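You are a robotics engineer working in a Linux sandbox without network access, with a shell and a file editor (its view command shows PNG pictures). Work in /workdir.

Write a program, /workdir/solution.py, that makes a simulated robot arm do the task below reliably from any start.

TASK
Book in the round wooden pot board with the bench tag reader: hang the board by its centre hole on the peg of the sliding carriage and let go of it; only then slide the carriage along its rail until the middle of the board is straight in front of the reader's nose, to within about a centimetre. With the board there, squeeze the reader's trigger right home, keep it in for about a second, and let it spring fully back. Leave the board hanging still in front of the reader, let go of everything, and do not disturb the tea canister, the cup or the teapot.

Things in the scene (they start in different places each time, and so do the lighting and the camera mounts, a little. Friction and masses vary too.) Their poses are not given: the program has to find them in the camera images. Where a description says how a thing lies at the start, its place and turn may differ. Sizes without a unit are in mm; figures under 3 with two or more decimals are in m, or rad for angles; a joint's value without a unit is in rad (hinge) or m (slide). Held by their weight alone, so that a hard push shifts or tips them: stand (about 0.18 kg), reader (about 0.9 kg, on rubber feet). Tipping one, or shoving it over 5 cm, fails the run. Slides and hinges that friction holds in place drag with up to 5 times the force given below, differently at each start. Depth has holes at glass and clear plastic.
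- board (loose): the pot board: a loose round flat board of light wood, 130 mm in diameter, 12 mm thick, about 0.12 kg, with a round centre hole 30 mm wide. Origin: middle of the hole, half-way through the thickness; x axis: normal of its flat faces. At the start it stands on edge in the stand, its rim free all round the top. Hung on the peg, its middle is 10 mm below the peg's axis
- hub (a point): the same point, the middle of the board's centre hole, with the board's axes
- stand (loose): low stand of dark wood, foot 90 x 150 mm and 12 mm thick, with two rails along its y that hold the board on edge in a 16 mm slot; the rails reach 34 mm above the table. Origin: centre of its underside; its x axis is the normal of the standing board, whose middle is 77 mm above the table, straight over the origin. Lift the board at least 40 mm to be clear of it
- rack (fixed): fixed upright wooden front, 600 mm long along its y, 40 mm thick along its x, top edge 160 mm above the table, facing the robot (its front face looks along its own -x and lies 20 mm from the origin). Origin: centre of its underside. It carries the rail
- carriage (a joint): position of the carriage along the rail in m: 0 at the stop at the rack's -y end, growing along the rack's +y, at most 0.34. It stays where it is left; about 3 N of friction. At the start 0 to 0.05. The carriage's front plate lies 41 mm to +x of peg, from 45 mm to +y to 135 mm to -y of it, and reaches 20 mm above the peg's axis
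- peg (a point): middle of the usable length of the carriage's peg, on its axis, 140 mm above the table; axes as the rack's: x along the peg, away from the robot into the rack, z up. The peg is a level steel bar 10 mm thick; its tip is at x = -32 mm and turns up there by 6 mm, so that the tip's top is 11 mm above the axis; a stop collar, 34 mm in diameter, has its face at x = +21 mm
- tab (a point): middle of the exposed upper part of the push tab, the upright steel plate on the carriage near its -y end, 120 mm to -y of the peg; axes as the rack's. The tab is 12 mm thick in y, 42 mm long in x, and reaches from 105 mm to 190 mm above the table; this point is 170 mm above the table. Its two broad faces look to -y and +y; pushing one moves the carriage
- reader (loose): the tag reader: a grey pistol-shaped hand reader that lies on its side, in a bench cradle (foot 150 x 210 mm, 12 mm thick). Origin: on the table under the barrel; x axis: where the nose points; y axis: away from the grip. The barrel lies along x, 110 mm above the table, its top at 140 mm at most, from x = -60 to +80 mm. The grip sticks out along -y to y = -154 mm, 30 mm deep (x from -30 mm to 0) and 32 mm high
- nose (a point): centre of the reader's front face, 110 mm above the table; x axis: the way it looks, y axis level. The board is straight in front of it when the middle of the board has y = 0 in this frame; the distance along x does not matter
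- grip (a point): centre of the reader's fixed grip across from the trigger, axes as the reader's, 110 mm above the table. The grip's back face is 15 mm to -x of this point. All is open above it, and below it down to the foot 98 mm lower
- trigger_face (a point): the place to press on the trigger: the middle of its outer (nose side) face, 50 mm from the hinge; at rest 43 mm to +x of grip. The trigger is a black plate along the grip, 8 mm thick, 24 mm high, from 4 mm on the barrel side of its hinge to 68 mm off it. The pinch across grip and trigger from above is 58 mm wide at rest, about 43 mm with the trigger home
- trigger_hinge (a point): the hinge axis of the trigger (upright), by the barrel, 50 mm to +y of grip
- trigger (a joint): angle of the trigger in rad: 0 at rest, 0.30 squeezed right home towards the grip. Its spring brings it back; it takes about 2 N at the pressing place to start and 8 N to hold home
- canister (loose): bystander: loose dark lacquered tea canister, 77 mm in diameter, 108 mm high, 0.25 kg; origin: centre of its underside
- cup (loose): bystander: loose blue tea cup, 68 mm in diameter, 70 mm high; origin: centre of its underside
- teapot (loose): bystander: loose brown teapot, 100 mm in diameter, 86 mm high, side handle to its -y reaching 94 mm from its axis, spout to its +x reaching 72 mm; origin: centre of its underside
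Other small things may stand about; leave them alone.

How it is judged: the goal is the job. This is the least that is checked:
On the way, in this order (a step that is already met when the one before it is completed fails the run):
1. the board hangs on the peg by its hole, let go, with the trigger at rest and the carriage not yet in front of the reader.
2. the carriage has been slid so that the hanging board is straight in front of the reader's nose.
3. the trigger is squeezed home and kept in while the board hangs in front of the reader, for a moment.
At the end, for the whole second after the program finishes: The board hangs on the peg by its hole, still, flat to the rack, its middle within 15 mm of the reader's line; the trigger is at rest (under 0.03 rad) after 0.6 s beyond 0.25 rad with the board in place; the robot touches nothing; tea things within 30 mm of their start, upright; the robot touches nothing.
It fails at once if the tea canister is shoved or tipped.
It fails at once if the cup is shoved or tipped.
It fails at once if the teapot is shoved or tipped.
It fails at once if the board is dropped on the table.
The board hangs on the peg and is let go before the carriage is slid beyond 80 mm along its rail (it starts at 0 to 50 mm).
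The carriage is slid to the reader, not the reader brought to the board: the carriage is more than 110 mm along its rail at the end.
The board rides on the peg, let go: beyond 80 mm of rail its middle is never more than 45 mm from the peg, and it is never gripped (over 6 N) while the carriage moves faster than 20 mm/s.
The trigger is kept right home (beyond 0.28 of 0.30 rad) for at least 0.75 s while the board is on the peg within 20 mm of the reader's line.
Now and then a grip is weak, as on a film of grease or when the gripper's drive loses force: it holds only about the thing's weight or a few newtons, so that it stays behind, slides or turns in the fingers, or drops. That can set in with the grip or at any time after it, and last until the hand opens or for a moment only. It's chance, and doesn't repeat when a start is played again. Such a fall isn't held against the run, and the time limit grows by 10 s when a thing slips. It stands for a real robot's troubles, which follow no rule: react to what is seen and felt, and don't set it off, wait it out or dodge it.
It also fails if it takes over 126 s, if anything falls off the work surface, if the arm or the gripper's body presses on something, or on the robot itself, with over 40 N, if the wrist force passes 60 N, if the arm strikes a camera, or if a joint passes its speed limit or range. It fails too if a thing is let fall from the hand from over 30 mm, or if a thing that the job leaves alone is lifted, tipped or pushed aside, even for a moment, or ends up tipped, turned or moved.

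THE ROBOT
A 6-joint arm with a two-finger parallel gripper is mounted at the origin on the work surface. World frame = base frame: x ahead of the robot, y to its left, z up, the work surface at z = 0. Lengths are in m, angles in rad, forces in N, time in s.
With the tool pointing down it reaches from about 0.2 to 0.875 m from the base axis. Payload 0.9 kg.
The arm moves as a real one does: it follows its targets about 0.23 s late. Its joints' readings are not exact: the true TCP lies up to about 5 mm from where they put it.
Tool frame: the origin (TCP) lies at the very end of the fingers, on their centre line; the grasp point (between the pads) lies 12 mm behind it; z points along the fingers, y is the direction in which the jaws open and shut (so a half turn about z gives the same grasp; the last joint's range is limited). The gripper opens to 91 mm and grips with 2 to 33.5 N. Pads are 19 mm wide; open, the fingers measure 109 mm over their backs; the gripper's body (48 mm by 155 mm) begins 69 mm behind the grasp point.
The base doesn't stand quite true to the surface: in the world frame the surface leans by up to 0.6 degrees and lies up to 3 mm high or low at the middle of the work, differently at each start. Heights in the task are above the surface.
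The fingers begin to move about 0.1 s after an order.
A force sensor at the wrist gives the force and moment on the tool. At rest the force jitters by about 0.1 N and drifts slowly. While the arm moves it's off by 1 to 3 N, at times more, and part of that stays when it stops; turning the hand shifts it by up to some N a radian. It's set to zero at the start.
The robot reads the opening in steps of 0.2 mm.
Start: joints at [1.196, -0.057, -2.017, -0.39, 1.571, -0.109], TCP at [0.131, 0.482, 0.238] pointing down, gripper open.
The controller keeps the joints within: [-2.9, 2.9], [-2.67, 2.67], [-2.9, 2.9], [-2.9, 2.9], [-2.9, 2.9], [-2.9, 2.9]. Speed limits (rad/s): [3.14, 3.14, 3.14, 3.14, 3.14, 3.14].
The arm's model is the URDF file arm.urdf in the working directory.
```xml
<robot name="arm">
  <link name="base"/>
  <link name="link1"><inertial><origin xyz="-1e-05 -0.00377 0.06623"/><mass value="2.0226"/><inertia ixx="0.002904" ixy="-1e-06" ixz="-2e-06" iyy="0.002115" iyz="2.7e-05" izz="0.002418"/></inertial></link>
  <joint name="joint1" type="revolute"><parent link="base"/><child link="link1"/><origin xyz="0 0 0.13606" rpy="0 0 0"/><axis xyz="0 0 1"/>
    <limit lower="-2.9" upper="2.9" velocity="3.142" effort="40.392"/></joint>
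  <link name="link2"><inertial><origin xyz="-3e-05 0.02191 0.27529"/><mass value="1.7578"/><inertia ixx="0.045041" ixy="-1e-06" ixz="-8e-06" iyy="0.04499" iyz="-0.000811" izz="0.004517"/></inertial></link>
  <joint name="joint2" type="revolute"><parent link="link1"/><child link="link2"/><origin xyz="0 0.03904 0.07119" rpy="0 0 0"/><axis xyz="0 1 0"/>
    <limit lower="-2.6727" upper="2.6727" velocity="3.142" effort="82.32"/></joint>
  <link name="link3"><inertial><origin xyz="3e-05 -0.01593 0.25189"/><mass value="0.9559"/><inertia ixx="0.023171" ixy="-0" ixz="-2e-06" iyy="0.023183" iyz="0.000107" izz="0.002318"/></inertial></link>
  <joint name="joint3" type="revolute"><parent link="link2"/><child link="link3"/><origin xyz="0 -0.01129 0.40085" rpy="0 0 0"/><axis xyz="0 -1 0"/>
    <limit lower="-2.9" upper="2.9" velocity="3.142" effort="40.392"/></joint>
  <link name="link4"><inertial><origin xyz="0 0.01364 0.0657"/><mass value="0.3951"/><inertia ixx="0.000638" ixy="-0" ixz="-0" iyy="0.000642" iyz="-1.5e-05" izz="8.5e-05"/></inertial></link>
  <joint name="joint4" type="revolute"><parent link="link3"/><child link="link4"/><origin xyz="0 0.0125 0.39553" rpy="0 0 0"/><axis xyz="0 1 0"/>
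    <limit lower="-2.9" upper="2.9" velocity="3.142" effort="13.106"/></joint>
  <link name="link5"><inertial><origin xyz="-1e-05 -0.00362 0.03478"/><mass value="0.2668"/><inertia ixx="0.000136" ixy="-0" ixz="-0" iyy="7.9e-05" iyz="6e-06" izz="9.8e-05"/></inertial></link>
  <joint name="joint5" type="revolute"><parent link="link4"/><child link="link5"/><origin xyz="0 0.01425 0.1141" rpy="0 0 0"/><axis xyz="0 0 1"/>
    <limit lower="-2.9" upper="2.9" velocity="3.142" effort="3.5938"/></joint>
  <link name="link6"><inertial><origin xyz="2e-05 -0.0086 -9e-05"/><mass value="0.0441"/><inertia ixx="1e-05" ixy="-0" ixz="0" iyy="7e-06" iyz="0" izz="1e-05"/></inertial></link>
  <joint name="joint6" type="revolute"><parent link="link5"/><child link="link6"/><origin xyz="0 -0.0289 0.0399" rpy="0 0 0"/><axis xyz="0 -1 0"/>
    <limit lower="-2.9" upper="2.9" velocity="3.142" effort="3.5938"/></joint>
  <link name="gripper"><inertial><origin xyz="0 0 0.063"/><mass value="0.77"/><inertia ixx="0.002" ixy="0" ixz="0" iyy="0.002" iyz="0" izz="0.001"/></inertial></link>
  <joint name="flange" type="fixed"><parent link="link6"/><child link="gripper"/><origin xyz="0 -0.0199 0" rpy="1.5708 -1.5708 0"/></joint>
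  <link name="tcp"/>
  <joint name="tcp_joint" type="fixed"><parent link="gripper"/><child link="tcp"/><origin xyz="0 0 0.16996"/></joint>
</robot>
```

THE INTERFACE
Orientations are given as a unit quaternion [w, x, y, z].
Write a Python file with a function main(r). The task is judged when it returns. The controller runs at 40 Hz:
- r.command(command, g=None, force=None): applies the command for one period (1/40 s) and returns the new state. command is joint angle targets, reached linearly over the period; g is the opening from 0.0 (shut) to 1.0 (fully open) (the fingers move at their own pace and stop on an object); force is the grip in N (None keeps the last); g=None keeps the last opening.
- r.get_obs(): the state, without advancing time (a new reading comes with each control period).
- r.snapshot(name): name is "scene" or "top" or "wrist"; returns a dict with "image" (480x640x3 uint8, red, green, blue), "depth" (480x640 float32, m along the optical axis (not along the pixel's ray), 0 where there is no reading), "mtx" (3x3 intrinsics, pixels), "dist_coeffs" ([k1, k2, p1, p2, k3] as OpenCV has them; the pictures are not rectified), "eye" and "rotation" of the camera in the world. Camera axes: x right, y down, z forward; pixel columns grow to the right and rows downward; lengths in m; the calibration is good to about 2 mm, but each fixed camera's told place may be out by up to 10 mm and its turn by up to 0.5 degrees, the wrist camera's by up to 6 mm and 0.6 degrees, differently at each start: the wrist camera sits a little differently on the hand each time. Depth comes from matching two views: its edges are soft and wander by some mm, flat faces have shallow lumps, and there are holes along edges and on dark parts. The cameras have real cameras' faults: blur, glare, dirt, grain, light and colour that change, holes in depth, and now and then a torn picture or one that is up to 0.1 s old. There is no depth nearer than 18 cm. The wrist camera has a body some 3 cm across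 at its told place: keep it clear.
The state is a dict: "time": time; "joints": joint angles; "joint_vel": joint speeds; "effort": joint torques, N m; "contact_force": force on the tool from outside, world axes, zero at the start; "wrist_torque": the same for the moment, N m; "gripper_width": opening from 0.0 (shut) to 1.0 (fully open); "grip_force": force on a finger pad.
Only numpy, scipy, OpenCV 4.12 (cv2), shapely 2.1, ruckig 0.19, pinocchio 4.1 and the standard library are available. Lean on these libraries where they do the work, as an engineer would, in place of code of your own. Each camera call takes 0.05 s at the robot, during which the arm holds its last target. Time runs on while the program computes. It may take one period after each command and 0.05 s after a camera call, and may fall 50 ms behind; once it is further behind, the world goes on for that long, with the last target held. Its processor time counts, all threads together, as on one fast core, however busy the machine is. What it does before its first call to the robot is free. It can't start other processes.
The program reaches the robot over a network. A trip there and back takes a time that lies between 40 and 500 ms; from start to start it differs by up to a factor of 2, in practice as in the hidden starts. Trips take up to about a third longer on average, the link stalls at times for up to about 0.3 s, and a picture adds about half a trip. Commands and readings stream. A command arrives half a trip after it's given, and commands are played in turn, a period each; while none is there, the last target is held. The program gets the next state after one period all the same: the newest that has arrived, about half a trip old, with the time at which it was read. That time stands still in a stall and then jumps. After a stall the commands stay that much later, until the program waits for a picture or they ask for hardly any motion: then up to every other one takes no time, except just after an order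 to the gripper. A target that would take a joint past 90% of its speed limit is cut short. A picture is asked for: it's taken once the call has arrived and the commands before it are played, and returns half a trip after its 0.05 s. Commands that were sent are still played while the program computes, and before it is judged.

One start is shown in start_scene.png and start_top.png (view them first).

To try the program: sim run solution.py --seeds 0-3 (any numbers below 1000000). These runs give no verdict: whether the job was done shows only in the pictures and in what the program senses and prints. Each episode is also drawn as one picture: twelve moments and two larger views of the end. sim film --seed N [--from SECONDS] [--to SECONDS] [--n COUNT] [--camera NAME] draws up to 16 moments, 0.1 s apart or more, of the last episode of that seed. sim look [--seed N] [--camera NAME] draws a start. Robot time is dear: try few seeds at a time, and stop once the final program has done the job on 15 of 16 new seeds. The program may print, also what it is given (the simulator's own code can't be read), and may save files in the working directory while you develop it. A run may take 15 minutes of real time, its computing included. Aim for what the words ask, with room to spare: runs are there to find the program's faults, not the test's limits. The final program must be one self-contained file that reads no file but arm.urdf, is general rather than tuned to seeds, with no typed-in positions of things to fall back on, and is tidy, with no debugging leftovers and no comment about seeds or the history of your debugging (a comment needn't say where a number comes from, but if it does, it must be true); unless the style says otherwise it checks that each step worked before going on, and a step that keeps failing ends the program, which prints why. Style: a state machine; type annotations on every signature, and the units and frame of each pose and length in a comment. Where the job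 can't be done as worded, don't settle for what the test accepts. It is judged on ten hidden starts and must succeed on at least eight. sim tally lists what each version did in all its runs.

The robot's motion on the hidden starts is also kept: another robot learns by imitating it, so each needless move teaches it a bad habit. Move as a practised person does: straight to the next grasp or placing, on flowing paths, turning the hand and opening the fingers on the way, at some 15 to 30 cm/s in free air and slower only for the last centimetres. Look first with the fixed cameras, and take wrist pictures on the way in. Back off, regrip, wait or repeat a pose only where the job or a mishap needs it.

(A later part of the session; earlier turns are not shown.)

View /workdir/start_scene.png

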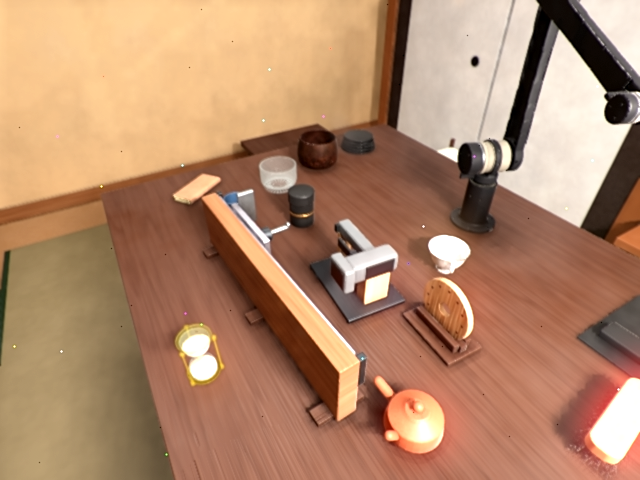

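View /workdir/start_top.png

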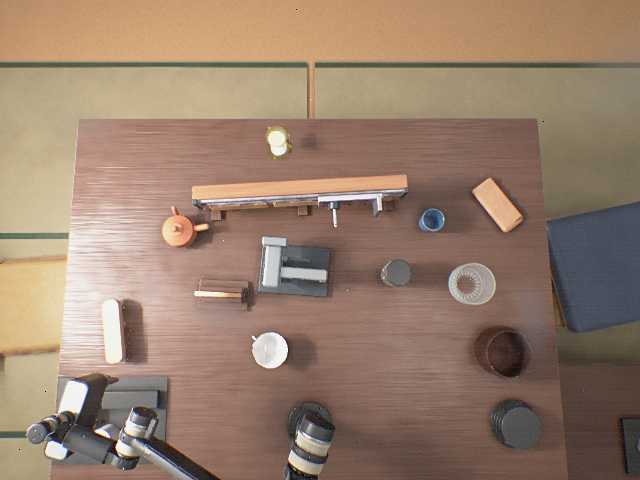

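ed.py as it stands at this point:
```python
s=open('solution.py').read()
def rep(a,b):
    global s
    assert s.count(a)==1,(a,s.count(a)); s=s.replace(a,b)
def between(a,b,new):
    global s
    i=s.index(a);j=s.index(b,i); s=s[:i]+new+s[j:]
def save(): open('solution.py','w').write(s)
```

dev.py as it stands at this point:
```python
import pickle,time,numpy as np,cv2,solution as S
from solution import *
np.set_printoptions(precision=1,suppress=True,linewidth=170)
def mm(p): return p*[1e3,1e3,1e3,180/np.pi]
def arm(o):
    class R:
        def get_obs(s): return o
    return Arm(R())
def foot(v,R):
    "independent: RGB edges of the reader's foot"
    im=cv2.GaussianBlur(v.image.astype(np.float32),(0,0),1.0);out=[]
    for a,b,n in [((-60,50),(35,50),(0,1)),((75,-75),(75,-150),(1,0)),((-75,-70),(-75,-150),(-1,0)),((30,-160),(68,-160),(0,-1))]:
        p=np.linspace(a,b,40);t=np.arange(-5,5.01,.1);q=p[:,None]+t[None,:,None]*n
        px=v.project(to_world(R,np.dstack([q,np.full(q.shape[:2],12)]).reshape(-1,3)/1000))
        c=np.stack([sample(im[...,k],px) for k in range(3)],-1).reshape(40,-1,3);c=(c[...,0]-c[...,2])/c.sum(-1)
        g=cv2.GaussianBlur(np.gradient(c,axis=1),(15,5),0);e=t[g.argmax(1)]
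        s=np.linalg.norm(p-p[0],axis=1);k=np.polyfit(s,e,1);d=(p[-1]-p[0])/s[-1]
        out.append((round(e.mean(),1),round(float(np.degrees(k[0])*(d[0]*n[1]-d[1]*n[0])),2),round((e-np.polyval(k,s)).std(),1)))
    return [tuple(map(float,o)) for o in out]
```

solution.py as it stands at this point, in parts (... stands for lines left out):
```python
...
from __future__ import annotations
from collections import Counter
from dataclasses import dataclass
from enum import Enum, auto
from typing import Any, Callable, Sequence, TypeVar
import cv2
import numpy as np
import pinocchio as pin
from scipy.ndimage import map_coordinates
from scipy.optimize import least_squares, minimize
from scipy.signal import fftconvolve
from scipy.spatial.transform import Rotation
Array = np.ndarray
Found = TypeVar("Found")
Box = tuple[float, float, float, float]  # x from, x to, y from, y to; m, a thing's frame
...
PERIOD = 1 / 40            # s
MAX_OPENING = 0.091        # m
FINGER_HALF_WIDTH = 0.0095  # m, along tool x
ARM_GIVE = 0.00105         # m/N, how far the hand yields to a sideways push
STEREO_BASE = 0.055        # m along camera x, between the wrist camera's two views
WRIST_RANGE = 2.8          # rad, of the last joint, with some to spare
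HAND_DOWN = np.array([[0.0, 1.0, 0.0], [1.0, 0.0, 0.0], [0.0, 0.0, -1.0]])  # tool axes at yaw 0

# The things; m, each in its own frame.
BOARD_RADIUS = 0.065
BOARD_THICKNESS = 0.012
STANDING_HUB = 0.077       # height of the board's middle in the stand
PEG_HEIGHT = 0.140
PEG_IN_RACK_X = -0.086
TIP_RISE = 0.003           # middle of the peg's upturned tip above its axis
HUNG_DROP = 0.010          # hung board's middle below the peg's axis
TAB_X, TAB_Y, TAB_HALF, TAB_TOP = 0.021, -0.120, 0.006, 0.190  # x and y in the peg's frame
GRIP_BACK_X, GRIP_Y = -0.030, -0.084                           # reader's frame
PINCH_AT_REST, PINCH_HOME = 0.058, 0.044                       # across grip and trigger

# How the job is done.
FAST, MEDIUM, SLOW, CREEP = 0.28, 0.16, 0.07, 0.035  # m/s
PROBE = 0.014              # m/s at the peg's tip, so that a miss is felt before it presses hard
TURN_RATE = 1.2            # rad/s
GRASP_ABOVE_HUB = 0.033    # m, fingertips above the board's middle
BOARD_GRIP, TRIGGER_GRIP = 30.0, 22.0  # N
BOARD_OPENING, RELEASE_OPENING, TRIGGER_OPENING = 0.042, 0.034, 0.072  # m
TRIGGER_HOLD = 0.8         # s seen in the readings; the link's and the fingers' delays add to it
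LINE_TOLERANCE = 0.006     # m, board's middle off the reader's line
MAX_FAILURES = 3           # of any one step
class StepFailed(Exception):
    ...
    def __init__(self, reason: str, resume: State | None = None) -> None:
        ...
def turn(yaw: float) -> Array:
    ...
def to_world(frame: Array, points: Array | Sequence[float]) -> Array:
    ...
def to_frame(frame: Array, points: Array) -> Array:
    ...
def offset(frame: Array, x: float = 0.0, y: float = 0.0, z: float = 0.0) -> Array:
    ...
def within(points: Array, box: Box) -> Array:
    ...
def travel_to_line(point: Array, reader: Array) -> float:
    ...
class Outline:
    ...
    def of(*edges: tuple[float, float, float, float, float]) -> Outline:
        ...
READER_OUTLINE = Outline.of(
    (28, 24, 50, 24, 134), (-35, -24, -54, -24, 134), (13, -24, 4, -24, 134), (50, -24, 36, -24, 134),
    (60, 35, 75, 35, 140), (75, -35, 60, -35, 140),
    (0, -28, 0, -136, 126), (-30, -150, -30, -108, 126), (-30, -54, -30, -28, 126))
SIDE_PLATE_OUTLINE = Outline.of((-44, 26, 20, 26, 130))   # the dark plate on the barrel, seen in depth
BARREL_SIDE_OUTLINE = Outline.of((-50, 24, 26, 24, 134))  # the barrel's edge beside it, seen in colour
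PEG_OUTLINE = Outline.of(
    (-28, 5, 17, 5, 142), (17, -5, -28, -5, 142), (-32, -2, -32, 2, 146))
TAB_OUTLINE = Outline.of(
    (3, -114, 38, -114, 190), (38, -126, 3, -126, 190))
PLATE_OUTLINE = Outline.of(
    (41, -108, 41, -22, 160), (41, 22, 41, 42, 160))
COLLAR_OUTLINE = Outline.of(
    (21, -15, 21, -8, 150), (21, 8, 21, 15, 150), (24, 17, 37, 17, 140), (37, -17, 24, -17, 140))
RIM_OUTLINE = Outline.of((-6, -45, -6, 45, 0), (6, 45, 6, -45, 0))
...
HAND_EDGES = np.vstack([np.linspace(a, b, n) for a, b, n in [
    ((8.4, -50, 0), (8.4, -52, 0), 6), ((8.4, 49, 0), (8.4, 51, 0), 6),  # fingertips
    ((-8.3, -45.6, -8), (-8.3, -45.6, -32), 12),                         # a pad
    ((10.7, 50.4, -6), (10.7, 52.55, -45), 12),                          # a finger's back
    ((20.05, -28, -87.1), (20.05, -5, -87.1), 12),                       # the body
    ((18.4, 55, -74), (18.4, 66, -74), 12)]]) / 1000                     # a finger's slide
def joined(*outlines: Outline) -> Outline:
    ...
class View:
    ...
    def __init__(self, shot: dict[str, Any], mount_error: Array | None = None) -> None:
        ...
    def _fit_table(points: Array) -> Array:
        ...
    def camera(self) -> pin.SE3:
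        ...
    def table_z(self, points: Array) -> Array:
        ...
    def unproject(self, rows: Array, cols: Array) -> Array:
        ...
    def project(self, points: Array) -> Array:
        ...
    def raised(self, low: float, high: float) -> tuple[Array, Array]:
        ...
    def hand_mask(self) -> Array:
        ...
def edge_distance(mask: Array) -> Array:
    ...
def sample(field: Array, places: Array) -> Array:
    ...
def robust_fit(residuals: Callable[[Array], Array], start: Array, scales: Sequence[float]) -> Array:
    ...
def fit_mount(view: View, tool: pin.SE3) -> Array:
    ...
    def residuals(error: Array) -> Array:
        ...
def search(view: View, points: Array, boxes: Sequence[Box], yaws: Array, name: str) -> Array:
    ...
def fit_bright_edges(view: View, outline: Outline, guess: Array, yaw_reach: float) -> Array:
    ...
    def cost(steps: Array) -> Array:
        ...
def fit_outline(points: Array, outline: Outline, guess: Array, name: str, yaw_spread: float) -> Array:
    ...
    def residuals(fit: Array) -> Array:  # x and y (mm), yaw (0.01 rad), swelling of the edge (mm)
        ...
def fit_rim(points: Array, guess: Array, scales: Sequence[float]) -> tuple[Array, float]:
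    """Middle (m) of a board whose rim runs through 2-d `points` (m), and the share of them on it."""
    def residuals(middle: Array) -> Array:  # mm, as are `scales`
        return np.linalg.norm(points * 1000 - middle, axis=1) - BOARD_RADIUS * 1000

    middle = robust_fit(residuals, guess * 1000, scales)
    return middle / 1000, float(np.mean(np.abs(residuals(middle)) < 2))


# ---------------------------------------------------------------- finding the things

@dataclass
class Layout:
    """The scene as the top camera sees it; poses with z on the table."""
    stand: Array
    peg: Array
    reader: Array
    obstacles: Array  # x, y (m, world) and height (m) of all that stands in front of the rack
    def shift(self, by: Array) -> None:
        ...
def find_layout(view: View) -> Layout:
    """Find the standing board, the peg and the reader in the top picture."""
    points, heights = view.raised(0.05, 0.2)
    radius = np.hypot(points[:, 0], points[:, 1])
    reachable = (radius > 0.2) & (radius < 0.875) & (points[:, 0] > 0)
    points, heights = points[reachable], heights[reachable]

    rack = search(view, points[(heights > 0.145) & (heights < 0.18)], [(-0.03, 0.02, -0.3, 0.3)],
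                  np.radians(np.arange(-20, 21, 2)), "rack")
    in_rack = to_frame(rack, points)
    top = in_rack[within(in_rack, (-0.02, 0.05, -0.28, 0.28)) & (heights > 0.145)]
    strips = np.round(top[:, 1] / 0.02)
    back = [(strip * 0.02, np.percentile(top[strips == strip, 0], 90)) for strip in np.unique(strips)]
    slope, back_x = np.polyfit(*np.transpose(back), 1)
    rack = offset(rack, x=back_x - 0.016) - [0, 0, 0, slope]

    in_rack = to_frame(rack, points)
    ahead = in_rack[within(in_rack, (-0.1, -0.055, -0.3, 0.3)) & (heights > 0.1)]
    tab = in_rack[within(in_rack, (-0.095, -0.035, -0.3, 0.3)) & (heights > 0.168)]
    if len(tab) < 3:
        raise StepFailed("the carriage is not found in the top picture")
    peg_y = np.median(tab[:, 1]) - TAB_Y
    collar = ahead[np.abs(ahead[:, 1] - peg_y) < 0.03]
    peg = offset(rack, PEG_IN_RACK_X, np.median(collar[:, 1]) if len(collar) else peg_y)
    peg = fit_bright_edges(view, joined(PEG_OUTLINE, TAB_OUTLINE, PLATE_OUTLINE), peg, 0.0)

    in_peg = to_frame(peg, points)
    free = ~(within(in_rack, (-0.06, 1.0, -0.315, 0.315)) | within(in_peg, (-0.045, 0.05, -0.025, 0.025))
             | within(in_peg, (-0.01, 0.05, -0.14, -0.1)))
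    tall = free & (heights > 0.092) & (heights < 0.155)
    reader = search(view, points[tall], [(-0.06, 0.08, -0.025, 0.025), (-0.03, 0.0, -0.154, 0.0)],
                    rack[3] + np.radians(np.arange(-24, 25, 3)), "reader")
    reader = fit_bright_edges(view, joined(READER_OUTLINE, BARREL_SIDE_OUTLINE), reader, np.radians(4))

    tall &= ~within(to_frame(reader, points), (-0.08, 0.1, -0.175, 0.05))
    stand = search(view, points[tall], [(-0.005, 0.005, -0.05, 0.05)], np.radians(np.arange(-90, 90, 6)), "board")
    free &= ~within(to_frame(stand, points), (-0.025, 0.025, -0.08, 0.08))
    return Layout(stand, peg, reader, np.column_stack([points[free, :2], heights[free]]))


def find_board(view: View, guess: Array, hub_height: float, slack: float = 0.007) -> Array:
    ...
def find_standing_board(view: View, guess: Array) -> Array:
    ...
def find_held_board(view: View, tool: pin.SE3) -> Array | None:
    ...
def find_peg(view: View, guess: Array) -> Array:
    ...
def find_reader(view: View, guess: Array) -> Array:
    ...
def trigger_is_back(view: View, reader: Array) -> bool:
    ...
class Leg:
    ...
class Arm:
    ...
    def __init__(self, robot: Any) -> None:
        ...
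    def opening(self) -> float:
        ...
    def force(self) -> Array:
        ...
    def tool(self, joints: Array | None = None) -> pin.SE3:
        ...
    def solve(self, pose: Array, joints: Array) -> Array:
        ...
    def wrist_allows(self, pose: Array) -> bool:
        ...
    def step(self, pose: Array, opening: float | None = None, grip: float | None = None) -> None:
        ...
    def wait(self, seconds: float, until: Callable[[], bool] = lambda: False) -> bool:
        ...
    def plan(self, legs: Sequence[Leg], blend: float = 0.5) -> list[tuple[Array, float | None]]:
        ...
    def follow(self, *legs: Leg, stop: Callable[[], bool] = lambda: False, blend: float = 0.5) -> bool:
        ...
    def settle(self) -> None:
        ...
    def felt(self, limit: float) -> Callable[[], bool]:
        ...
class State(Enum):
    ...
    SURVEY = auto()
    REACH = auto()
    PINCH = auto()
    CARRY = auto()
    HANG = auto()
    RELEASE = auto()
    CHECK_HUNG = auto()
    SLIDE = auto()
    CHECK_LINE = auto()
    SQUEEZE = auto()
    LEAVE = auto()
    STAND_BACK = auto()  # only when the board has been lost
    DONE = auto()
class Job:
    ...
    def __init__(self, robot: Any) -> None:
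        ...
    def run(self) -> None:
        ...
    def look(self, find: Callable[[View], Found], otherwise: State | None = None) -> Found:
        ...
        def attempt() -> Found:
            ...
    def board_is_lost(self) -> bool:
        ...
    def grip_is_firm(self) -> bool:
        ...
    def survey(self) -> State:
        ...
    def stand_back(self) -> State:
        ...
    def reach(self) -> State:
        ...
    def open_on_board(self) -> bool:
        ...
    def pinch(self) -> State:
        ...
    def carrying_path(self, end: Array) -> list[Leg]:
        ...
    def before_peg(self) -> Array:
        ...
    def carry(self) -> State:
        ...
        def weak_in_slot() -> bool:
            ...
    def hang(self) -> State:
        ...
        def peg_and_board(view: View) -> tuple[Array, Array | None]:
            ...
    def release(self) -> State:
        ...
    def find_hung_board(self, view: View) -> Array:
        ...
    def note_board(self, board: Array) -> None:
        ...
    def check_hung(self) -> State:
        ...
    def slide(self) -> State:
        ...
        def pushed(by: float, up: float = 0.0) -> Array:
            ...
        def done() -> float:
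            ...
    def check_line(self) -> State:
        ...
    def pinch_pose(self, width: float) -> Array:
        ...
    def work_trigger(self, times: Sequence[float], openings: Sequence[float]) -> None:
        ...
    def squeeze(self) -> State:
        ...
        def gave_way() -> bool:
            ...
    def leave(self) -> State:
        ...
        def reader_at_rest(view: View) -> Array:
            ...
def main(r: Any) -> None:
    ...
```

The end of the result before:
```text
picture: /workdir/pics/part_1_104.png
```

```bash
cd /workdir; sim look --seed 104 --camera top; sim film --seed 104 --from 0 --to 24 --n 4 --camera top; ls -t pics | head -3
```

View /workdir/pics/part_1_104.png

```text
picture: /workdir/pics/look_9.png
picture: /workdir/pics/part_2_104.png
part_2_104.png
look_9.png
part_1_104.png
```

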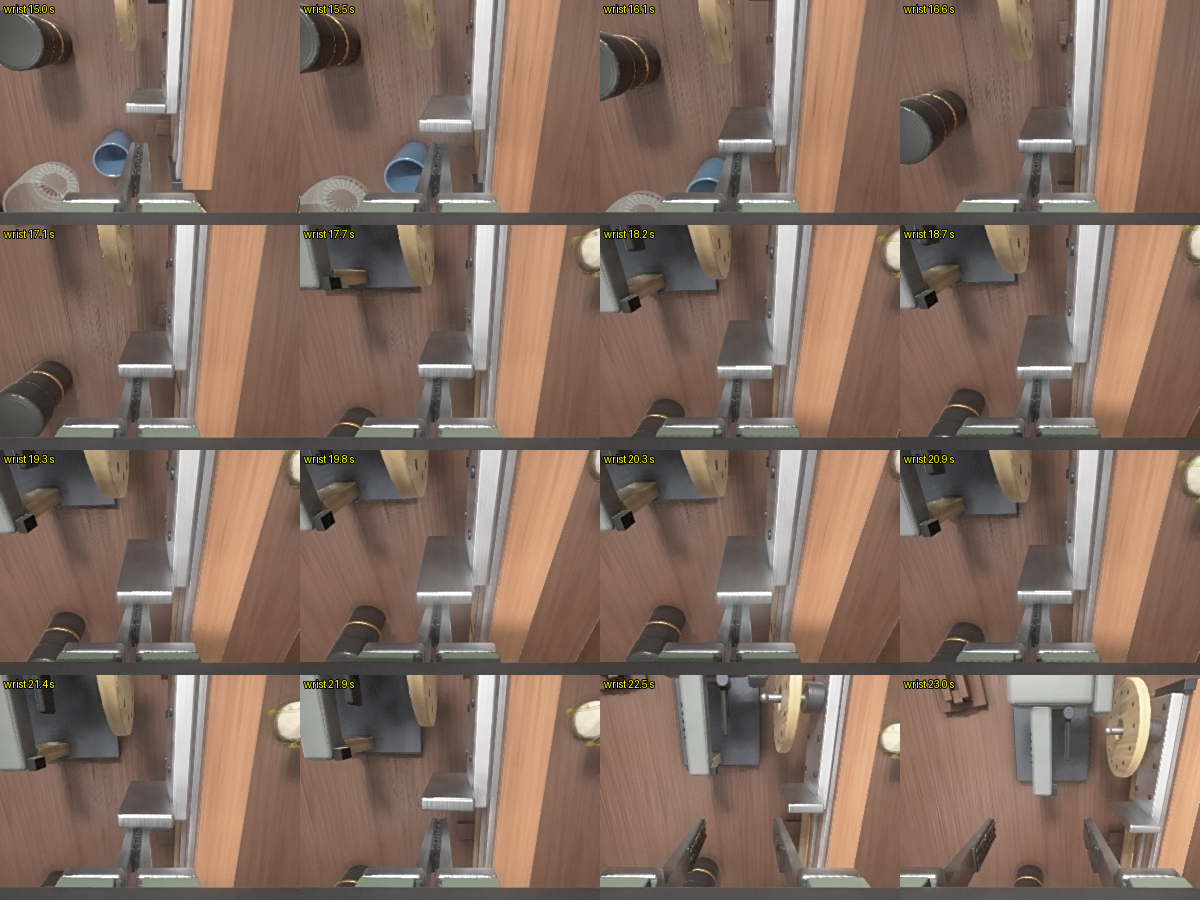

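View /workdir/pics/look_9.png

View /workdir/pics/part_2_104.png

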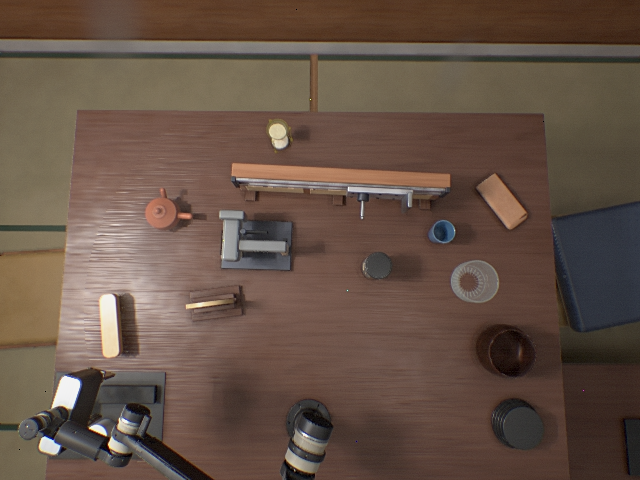

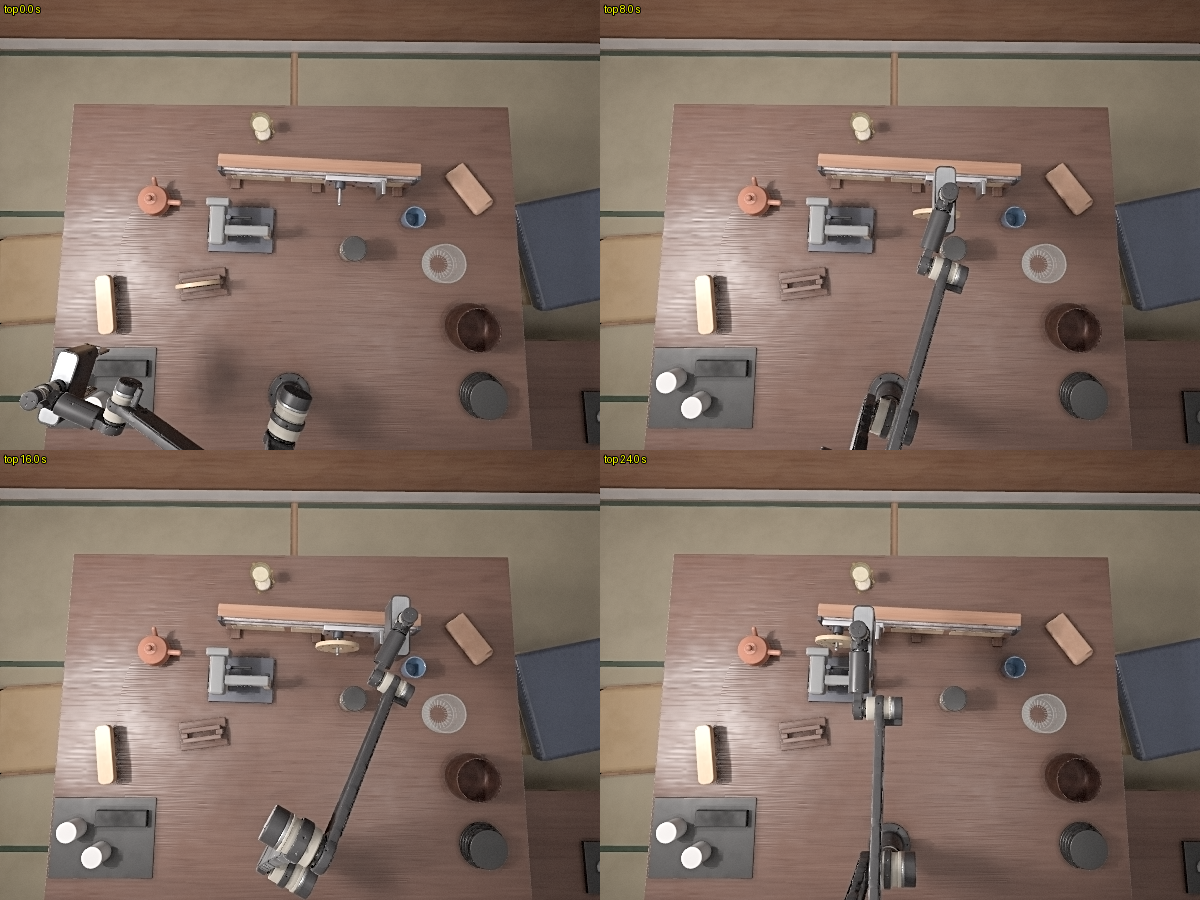

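```bash
cd /workdir; python3 - <<'E'
from ed import *
rep("PEG_IN_RACK_X = -0.086\n","PEG_IN_RACK_X = -0.086\nPEG_AT_END_Y = 0.240       # rack's frame, with the carriage at its +y stop\n")
rep("    obstacles: Array  #","    rail_left: float  # m that the carriage can go before its +y stop\n    obstacles: Array  #")
rep("""    rack = offset(rack, x=back_x - 0.016) - [0, 0, 0, slope]""","""    ends = np.percentile(in_rack[within(in_rack, (-0.015, 0.015, -0.33, 0.33)) & (heights > 0.145), 1], [1, 99])
    rack = offset(rack, back_x - 0.016, ends.mean()) - [0, 0, 0, slope]""")
rep("    return Layout(stand, peg, reader, np","    rail_left = PEG_AT_END_Y - to_frame(rack, peg[:3])[1]\n    return Layout(stand, peg, reader, rail_left, np")
save()
E
cat > grab2.py <<'E'
import pickle
def main(r):
    s=r.snapshot('top'); e=s['eye']; fn='data/top_%d_%d.pkl'%(e[0]*1e4,e[2]*1e4); pickle.dump(s,open(fn,'wb')); print(fn)
E
sim run grab2.py --seeds 104 > g.log; sim run grab2.py --seeds 200-239 >> g.log; tail -3 g.log
cat > t15.py <<'E'
from dev import *
import re
ims=[]
for seed,fn in re.findall(r'seed (\d+): ran.*?(data/top\S+)',open('g.log').read(),re.S):
    s=pickle.load(open(fn,'rb'));v=View(s);im=np.ascontiguousarray(s['image'][...,::-1])
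    try:
        L=find_layout(v);t=travel_to_line(L.peg,L.reader)
        print(seed,'stand',mm(L.stand)[[0,1,3]],to_frame(L.peg,L.stand[:3])[:2]*1e3,'q6 %.0f'%np.degrees(L.stand[3]-np.arctan2(L.stand[1],L.stand[0])),'peg',mm(L.peg)[[0,1,3]],'reader',to_frame(L.peg,L.reader[:3])[:2]*1e3,'%.0f'%np.degrees(L.reader[3]-L.peg[3]),'carriage %.0f travel %.0f spare %.0f'%(340-L.rail_left*1e3,t*1e3,(L.rail_left-t)*1e3))
        for o,p in [(READER_OUTLINE,L.reader),(joined(PEG_OUTLINE,TAB_OUTLINE),L.peg),(RIM_OUTLINE,offset(L.stand,z=.135))]:
            for r,c in np.round(v.project(to_world(p,o.points)).T).astype(int): im[r,c]=(0,255,0)
    except StepFailed as e: print(seed,e)
    im=im[140:360,120:500].copy();cv2.putText(im,seed,(2,14),0,.5,(0,255,255));ims.append(im)
ims+=[ims[0]*0]*(-len(ims)%5)
cv2.imwrite('m.png',np.vstack([np.hstack(ims[i:i+5]) for i in range(0,len(ims),5)]))
E
python3 t15.py
```

View /workdir/m.png

```text
  printed:
    data/top_3639_12561.pkl
40 run
104 stand [332.4 281.3   6. ] [-279.6  409.3] q6 -34 peg [ 594.4 -139.5   -2.4] reader [-103.6  352.8] 2 carriage 35 travel 356 spare -52
200 stand [454.  404.4 -12. ] [-188.5  453.9] q6 -54 peg [620.4 -58.   -2.8] reader [-140.6  111.4] 2 carriage 36 travel 116 spare 188
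201 stand [ 379.6 -229.2  -24. ] [-222.3 -124.4] q6 7 peg [ 599.6 -100.9    1. ] reader [-141.8  166.9] 0 carriage 28 travel 167 spare 145
202 stand [368.7 351.4  30. ] [-239.3  483.2] q6 -14 peg [ 617.3 -127.     1.1] reader [-161.   197.4] 6 carriage 23 travel 213 spare 104
203 stand [ 480. -305.    0.] [-109.6 -189.8] q6 32 peg [ 594.6 -118.2   -1.5] reader [-74.2 393.3] 1 carriage 1 travel 395 spare -56
204 stand [ 546.8 -298.8   -6. ] [ -61.4 -128.8] q6 23 peg [ 612.4 -172.1   -1.9] reader [-90.6 377.6] -2 carriage 24 travel 374 spare -59
205 stand [ 483.4 -150.3    6. ] [-97.  -77.9] q6 23 peg [583.1 -76.   -2.1] reader [-147.   227.5] -4 carriage 20 travel 217 spare 103
206 stand [ 411.8 -157.8   12. ] [-158.5  -21. ] q6 33 peg [ 570.8 -140.9   -1.5] reader [-173.8  343.4] 9 carriage 34 travel 369 spare -64
207 stand [ 544.1 -154.     6. ] [ -51.7 -102.4] q6 22 peg [593.7 -50.5   1.2] reader [-179.1  288.1] -4 carriage 10 travel 274 spare 55
208 stand [351.6 304.3  24. ] [-267.5  365.1] q6 -17 peg [619.3 -60.6   0. ] reader [-136.   200.2] 8 carriage 31 travel 220 spare 89
209 stand [440. 278.  24.] [-189.9  283. ] q6 -8 peg [612.1 -16.1  -3.5] reader [-128.4  115.5] 8 carriage 41 travel 134 spare 165
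210 stand [376.4 359.1  42. ] [-237.9  374.3] q6 -2 peg [617.9 -12.8   0.6] reader [-162.8  188.5] -1 carriage 48 travel 185 spare 106
211 stand [ 470. -125.    0.] [-78.5 -77. ] q6 15 peg [547.7 -47.2   0.5] reader [-129.7  330.8] 1 carriage 46 travel 333 spare -39
212 stand [488.  342.6  18. ] [-115.6  444.3] q6 -17 peg [618.6 -97.5   1.9] reader [-134.9  159. ] 1 carriage 18 travel 162 spare 160
213 stand [ 512.5 -185.7   18. ] [ -82.3 -202.7] q6 38 peg [597.4  16.   -0.7] reader [-167.7  123.9] -5 carriage 20 travel 109 spare 211
214 stand [ 534.2 -348.7  -12. ] [ -70.4 -222.8] q6 21 peg [ 592.4 -122.4    3.1] reader [-112.9  372.2] -11 carriage 13 travel 350 spare -22
215 stand [478.9 276.3 -36. ] [-118.6  326.1] q6 -66 peg [607.2 -46.1   1.7] reader [-171.3  123.9] -0 carriage 28 travel 124 spare 189
216 stand [ 366.3 -200.5  -12. ] [-265.1 -181.3] q6 17 peg [630.  -17.1   0.5] reader [-138.9  203. ] 0 carriage 38 travel 203 spare 99
217 stand [382.  432.8  24. ] [-208.7  618.7] q6 -25 peg [ 602.3 -181.9    1.1] reader [-136.5  312.5] 4 carriage 8 travel 322 spare 9
218 stand [ 445.5 -302.4  -24. ] [ -86.  -132.7] q6 10 peg [ 528.8 -167.9    1.2] reader [-91.  381.9] -7 carriage 29 travel 370 spare -59
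219 stand [ 560.5 -200.9  -12. ] [ -35.7 -112.8] q6 8 peg [588.7 -86.    3.7] reader [-122.8  341.1] -9 carriage 12 travel 321 spare 7
220 stand [354.4 263.5   6. ] [-205.3  450.9] q6 -31 peg [ 583.9 -175.6    3.1] reader [-143.1  278. ] 6 carriage 37 travel 294 spare 9
221 stand [ 305.4 -274.6    6. ] [-241.1 -203.7] q6 48 peg [543.4 -67.4   0.8] reader [-131.2  344.1] -5 carriage 15 travel 332 spare -7
222 stand [ 565. -150.    0.] [ -68.8 -139.9] q6 15 peg [627.1  -7.    2.7] reader [-176.8  141.8] -2 carriage 28 travel 137 spare 175
223 stand [437.8 431.7  30. ] [-174.7  398.2] q6 -15 peg [602.   29.1  -1.5] reader [-160.   158.6] 5 carriage 35 travel 174 spare 131
224 stand [348.6 452.4  12. ] [-174.9  605.1] q6 -40 peg [ 496.8 -159.8   -2.5] reader [-121.6  398.7] 11 carriage 35 travel 422 spare -117
225 stand [539.8 278.9 -12. ] [-98.3 345.1] q6 -39 peg [623.1 -70.2  -2.5] reader [-126.3  167. ] 7 carriage 6 travel 183 spare 151
226 stand [564.5 347.9  -6. ] [-23.5 547.5] q6 -38 peg [ 607.9 -198.4    2.1] reader [-141.7  355. ] -9 carriage 7 travel 333 spare 0
227 stand [ 380.9 -397.1  -18. ] [-214.4 -396.8] q6 28 peg [599.4  -2.5  -0.6] reader [-165.2  219.2] 8 carriage 1 travel 243 spare 96
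228 stand [395.7 320.4  -6. ] [-228.5  388.5] q6 -45 peg [612.7 -74.6  -1.7] reader [-135.3  123. ] 10 carriage 28 travel 146 spare 166
229 stand [ 533.9 -319.9  -36. ] [ -82.3 -300.9] q6 -5 peg [621.9 -20.6  -1.1] reader [-122.9  212.8] -0 carriage 46 travel 212 spare 82
230 stand [ 372.1 -263.8  -48. ] [-241.6 -124.5] q6 -13 peg [ 606.3 -125.9    3.2] reader [-163.1  256.7] 5 carriage 3 travel 270 spare 67
231 stand [ 467.8 -324.3  -12. ] [-123.8 -381. ] q6 23 peg [599.6  54.   -1.2] reader [-156.2  166.3] -5 carriage 27 travel 152 spare 162
232 stand [443.6 317.6  18. ] [-179.8  327. ] q6 -18 peg [613.2 -14.7  -1.8] reader [-126.1  135.7] 0 carriage 18 travel 136 spare 186
233 stand [ 527.1 -344.    18. ] [ -57.7 -370.9] q6 51 peg [585.6  26.8  -0.1] reader [-136.7  219.8] -1 carriage 48 travel 217 spare 75
234 stand [379.4 331.1  12. ] [-244.6  306.6] q6 -29 peg [613.2  16.2  -2. ] reader [-147.3  148.1] -3 carriage 9 travel 141 spare 190
235 stand [477.2 297.3 -12. ] [-127.   387.5] q6 -44 peg [584.3 -96.2  -2.9] reader [-144.6  131.1] 1 carriage 8 travel 133 spare 200
236 stand [428.2 249.9 -18. ] [-148.4  476.5] q6 -48 peg [ 587.2 -223.1    1.3] reader [-133.5  292.8] 1 carriage 12 travel 295 spare 34
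237 stand [290.2 310.5 -18. ] [-288.   458.5] q6 -65 peg [ 590.2 -140.2    1.5] reader [-143.7  163.8] -6 carriage 13 travel 148 spare 179
238 stand [480. 260.   0.] [-84.9 299.9] q6 -28 peg [566.3 -39.5   0.3] reader [-126.9  138.8] -2 carriage 13 travel 134 spare 193
239 stand [ 439.5 -328.8  -30. ] [-141.8 -170.3] q6 7 peg [ 584.1 -160.9   -0.9] reader [-125.6  287.4] -7 carriage 12 travel 272 spare 56
```

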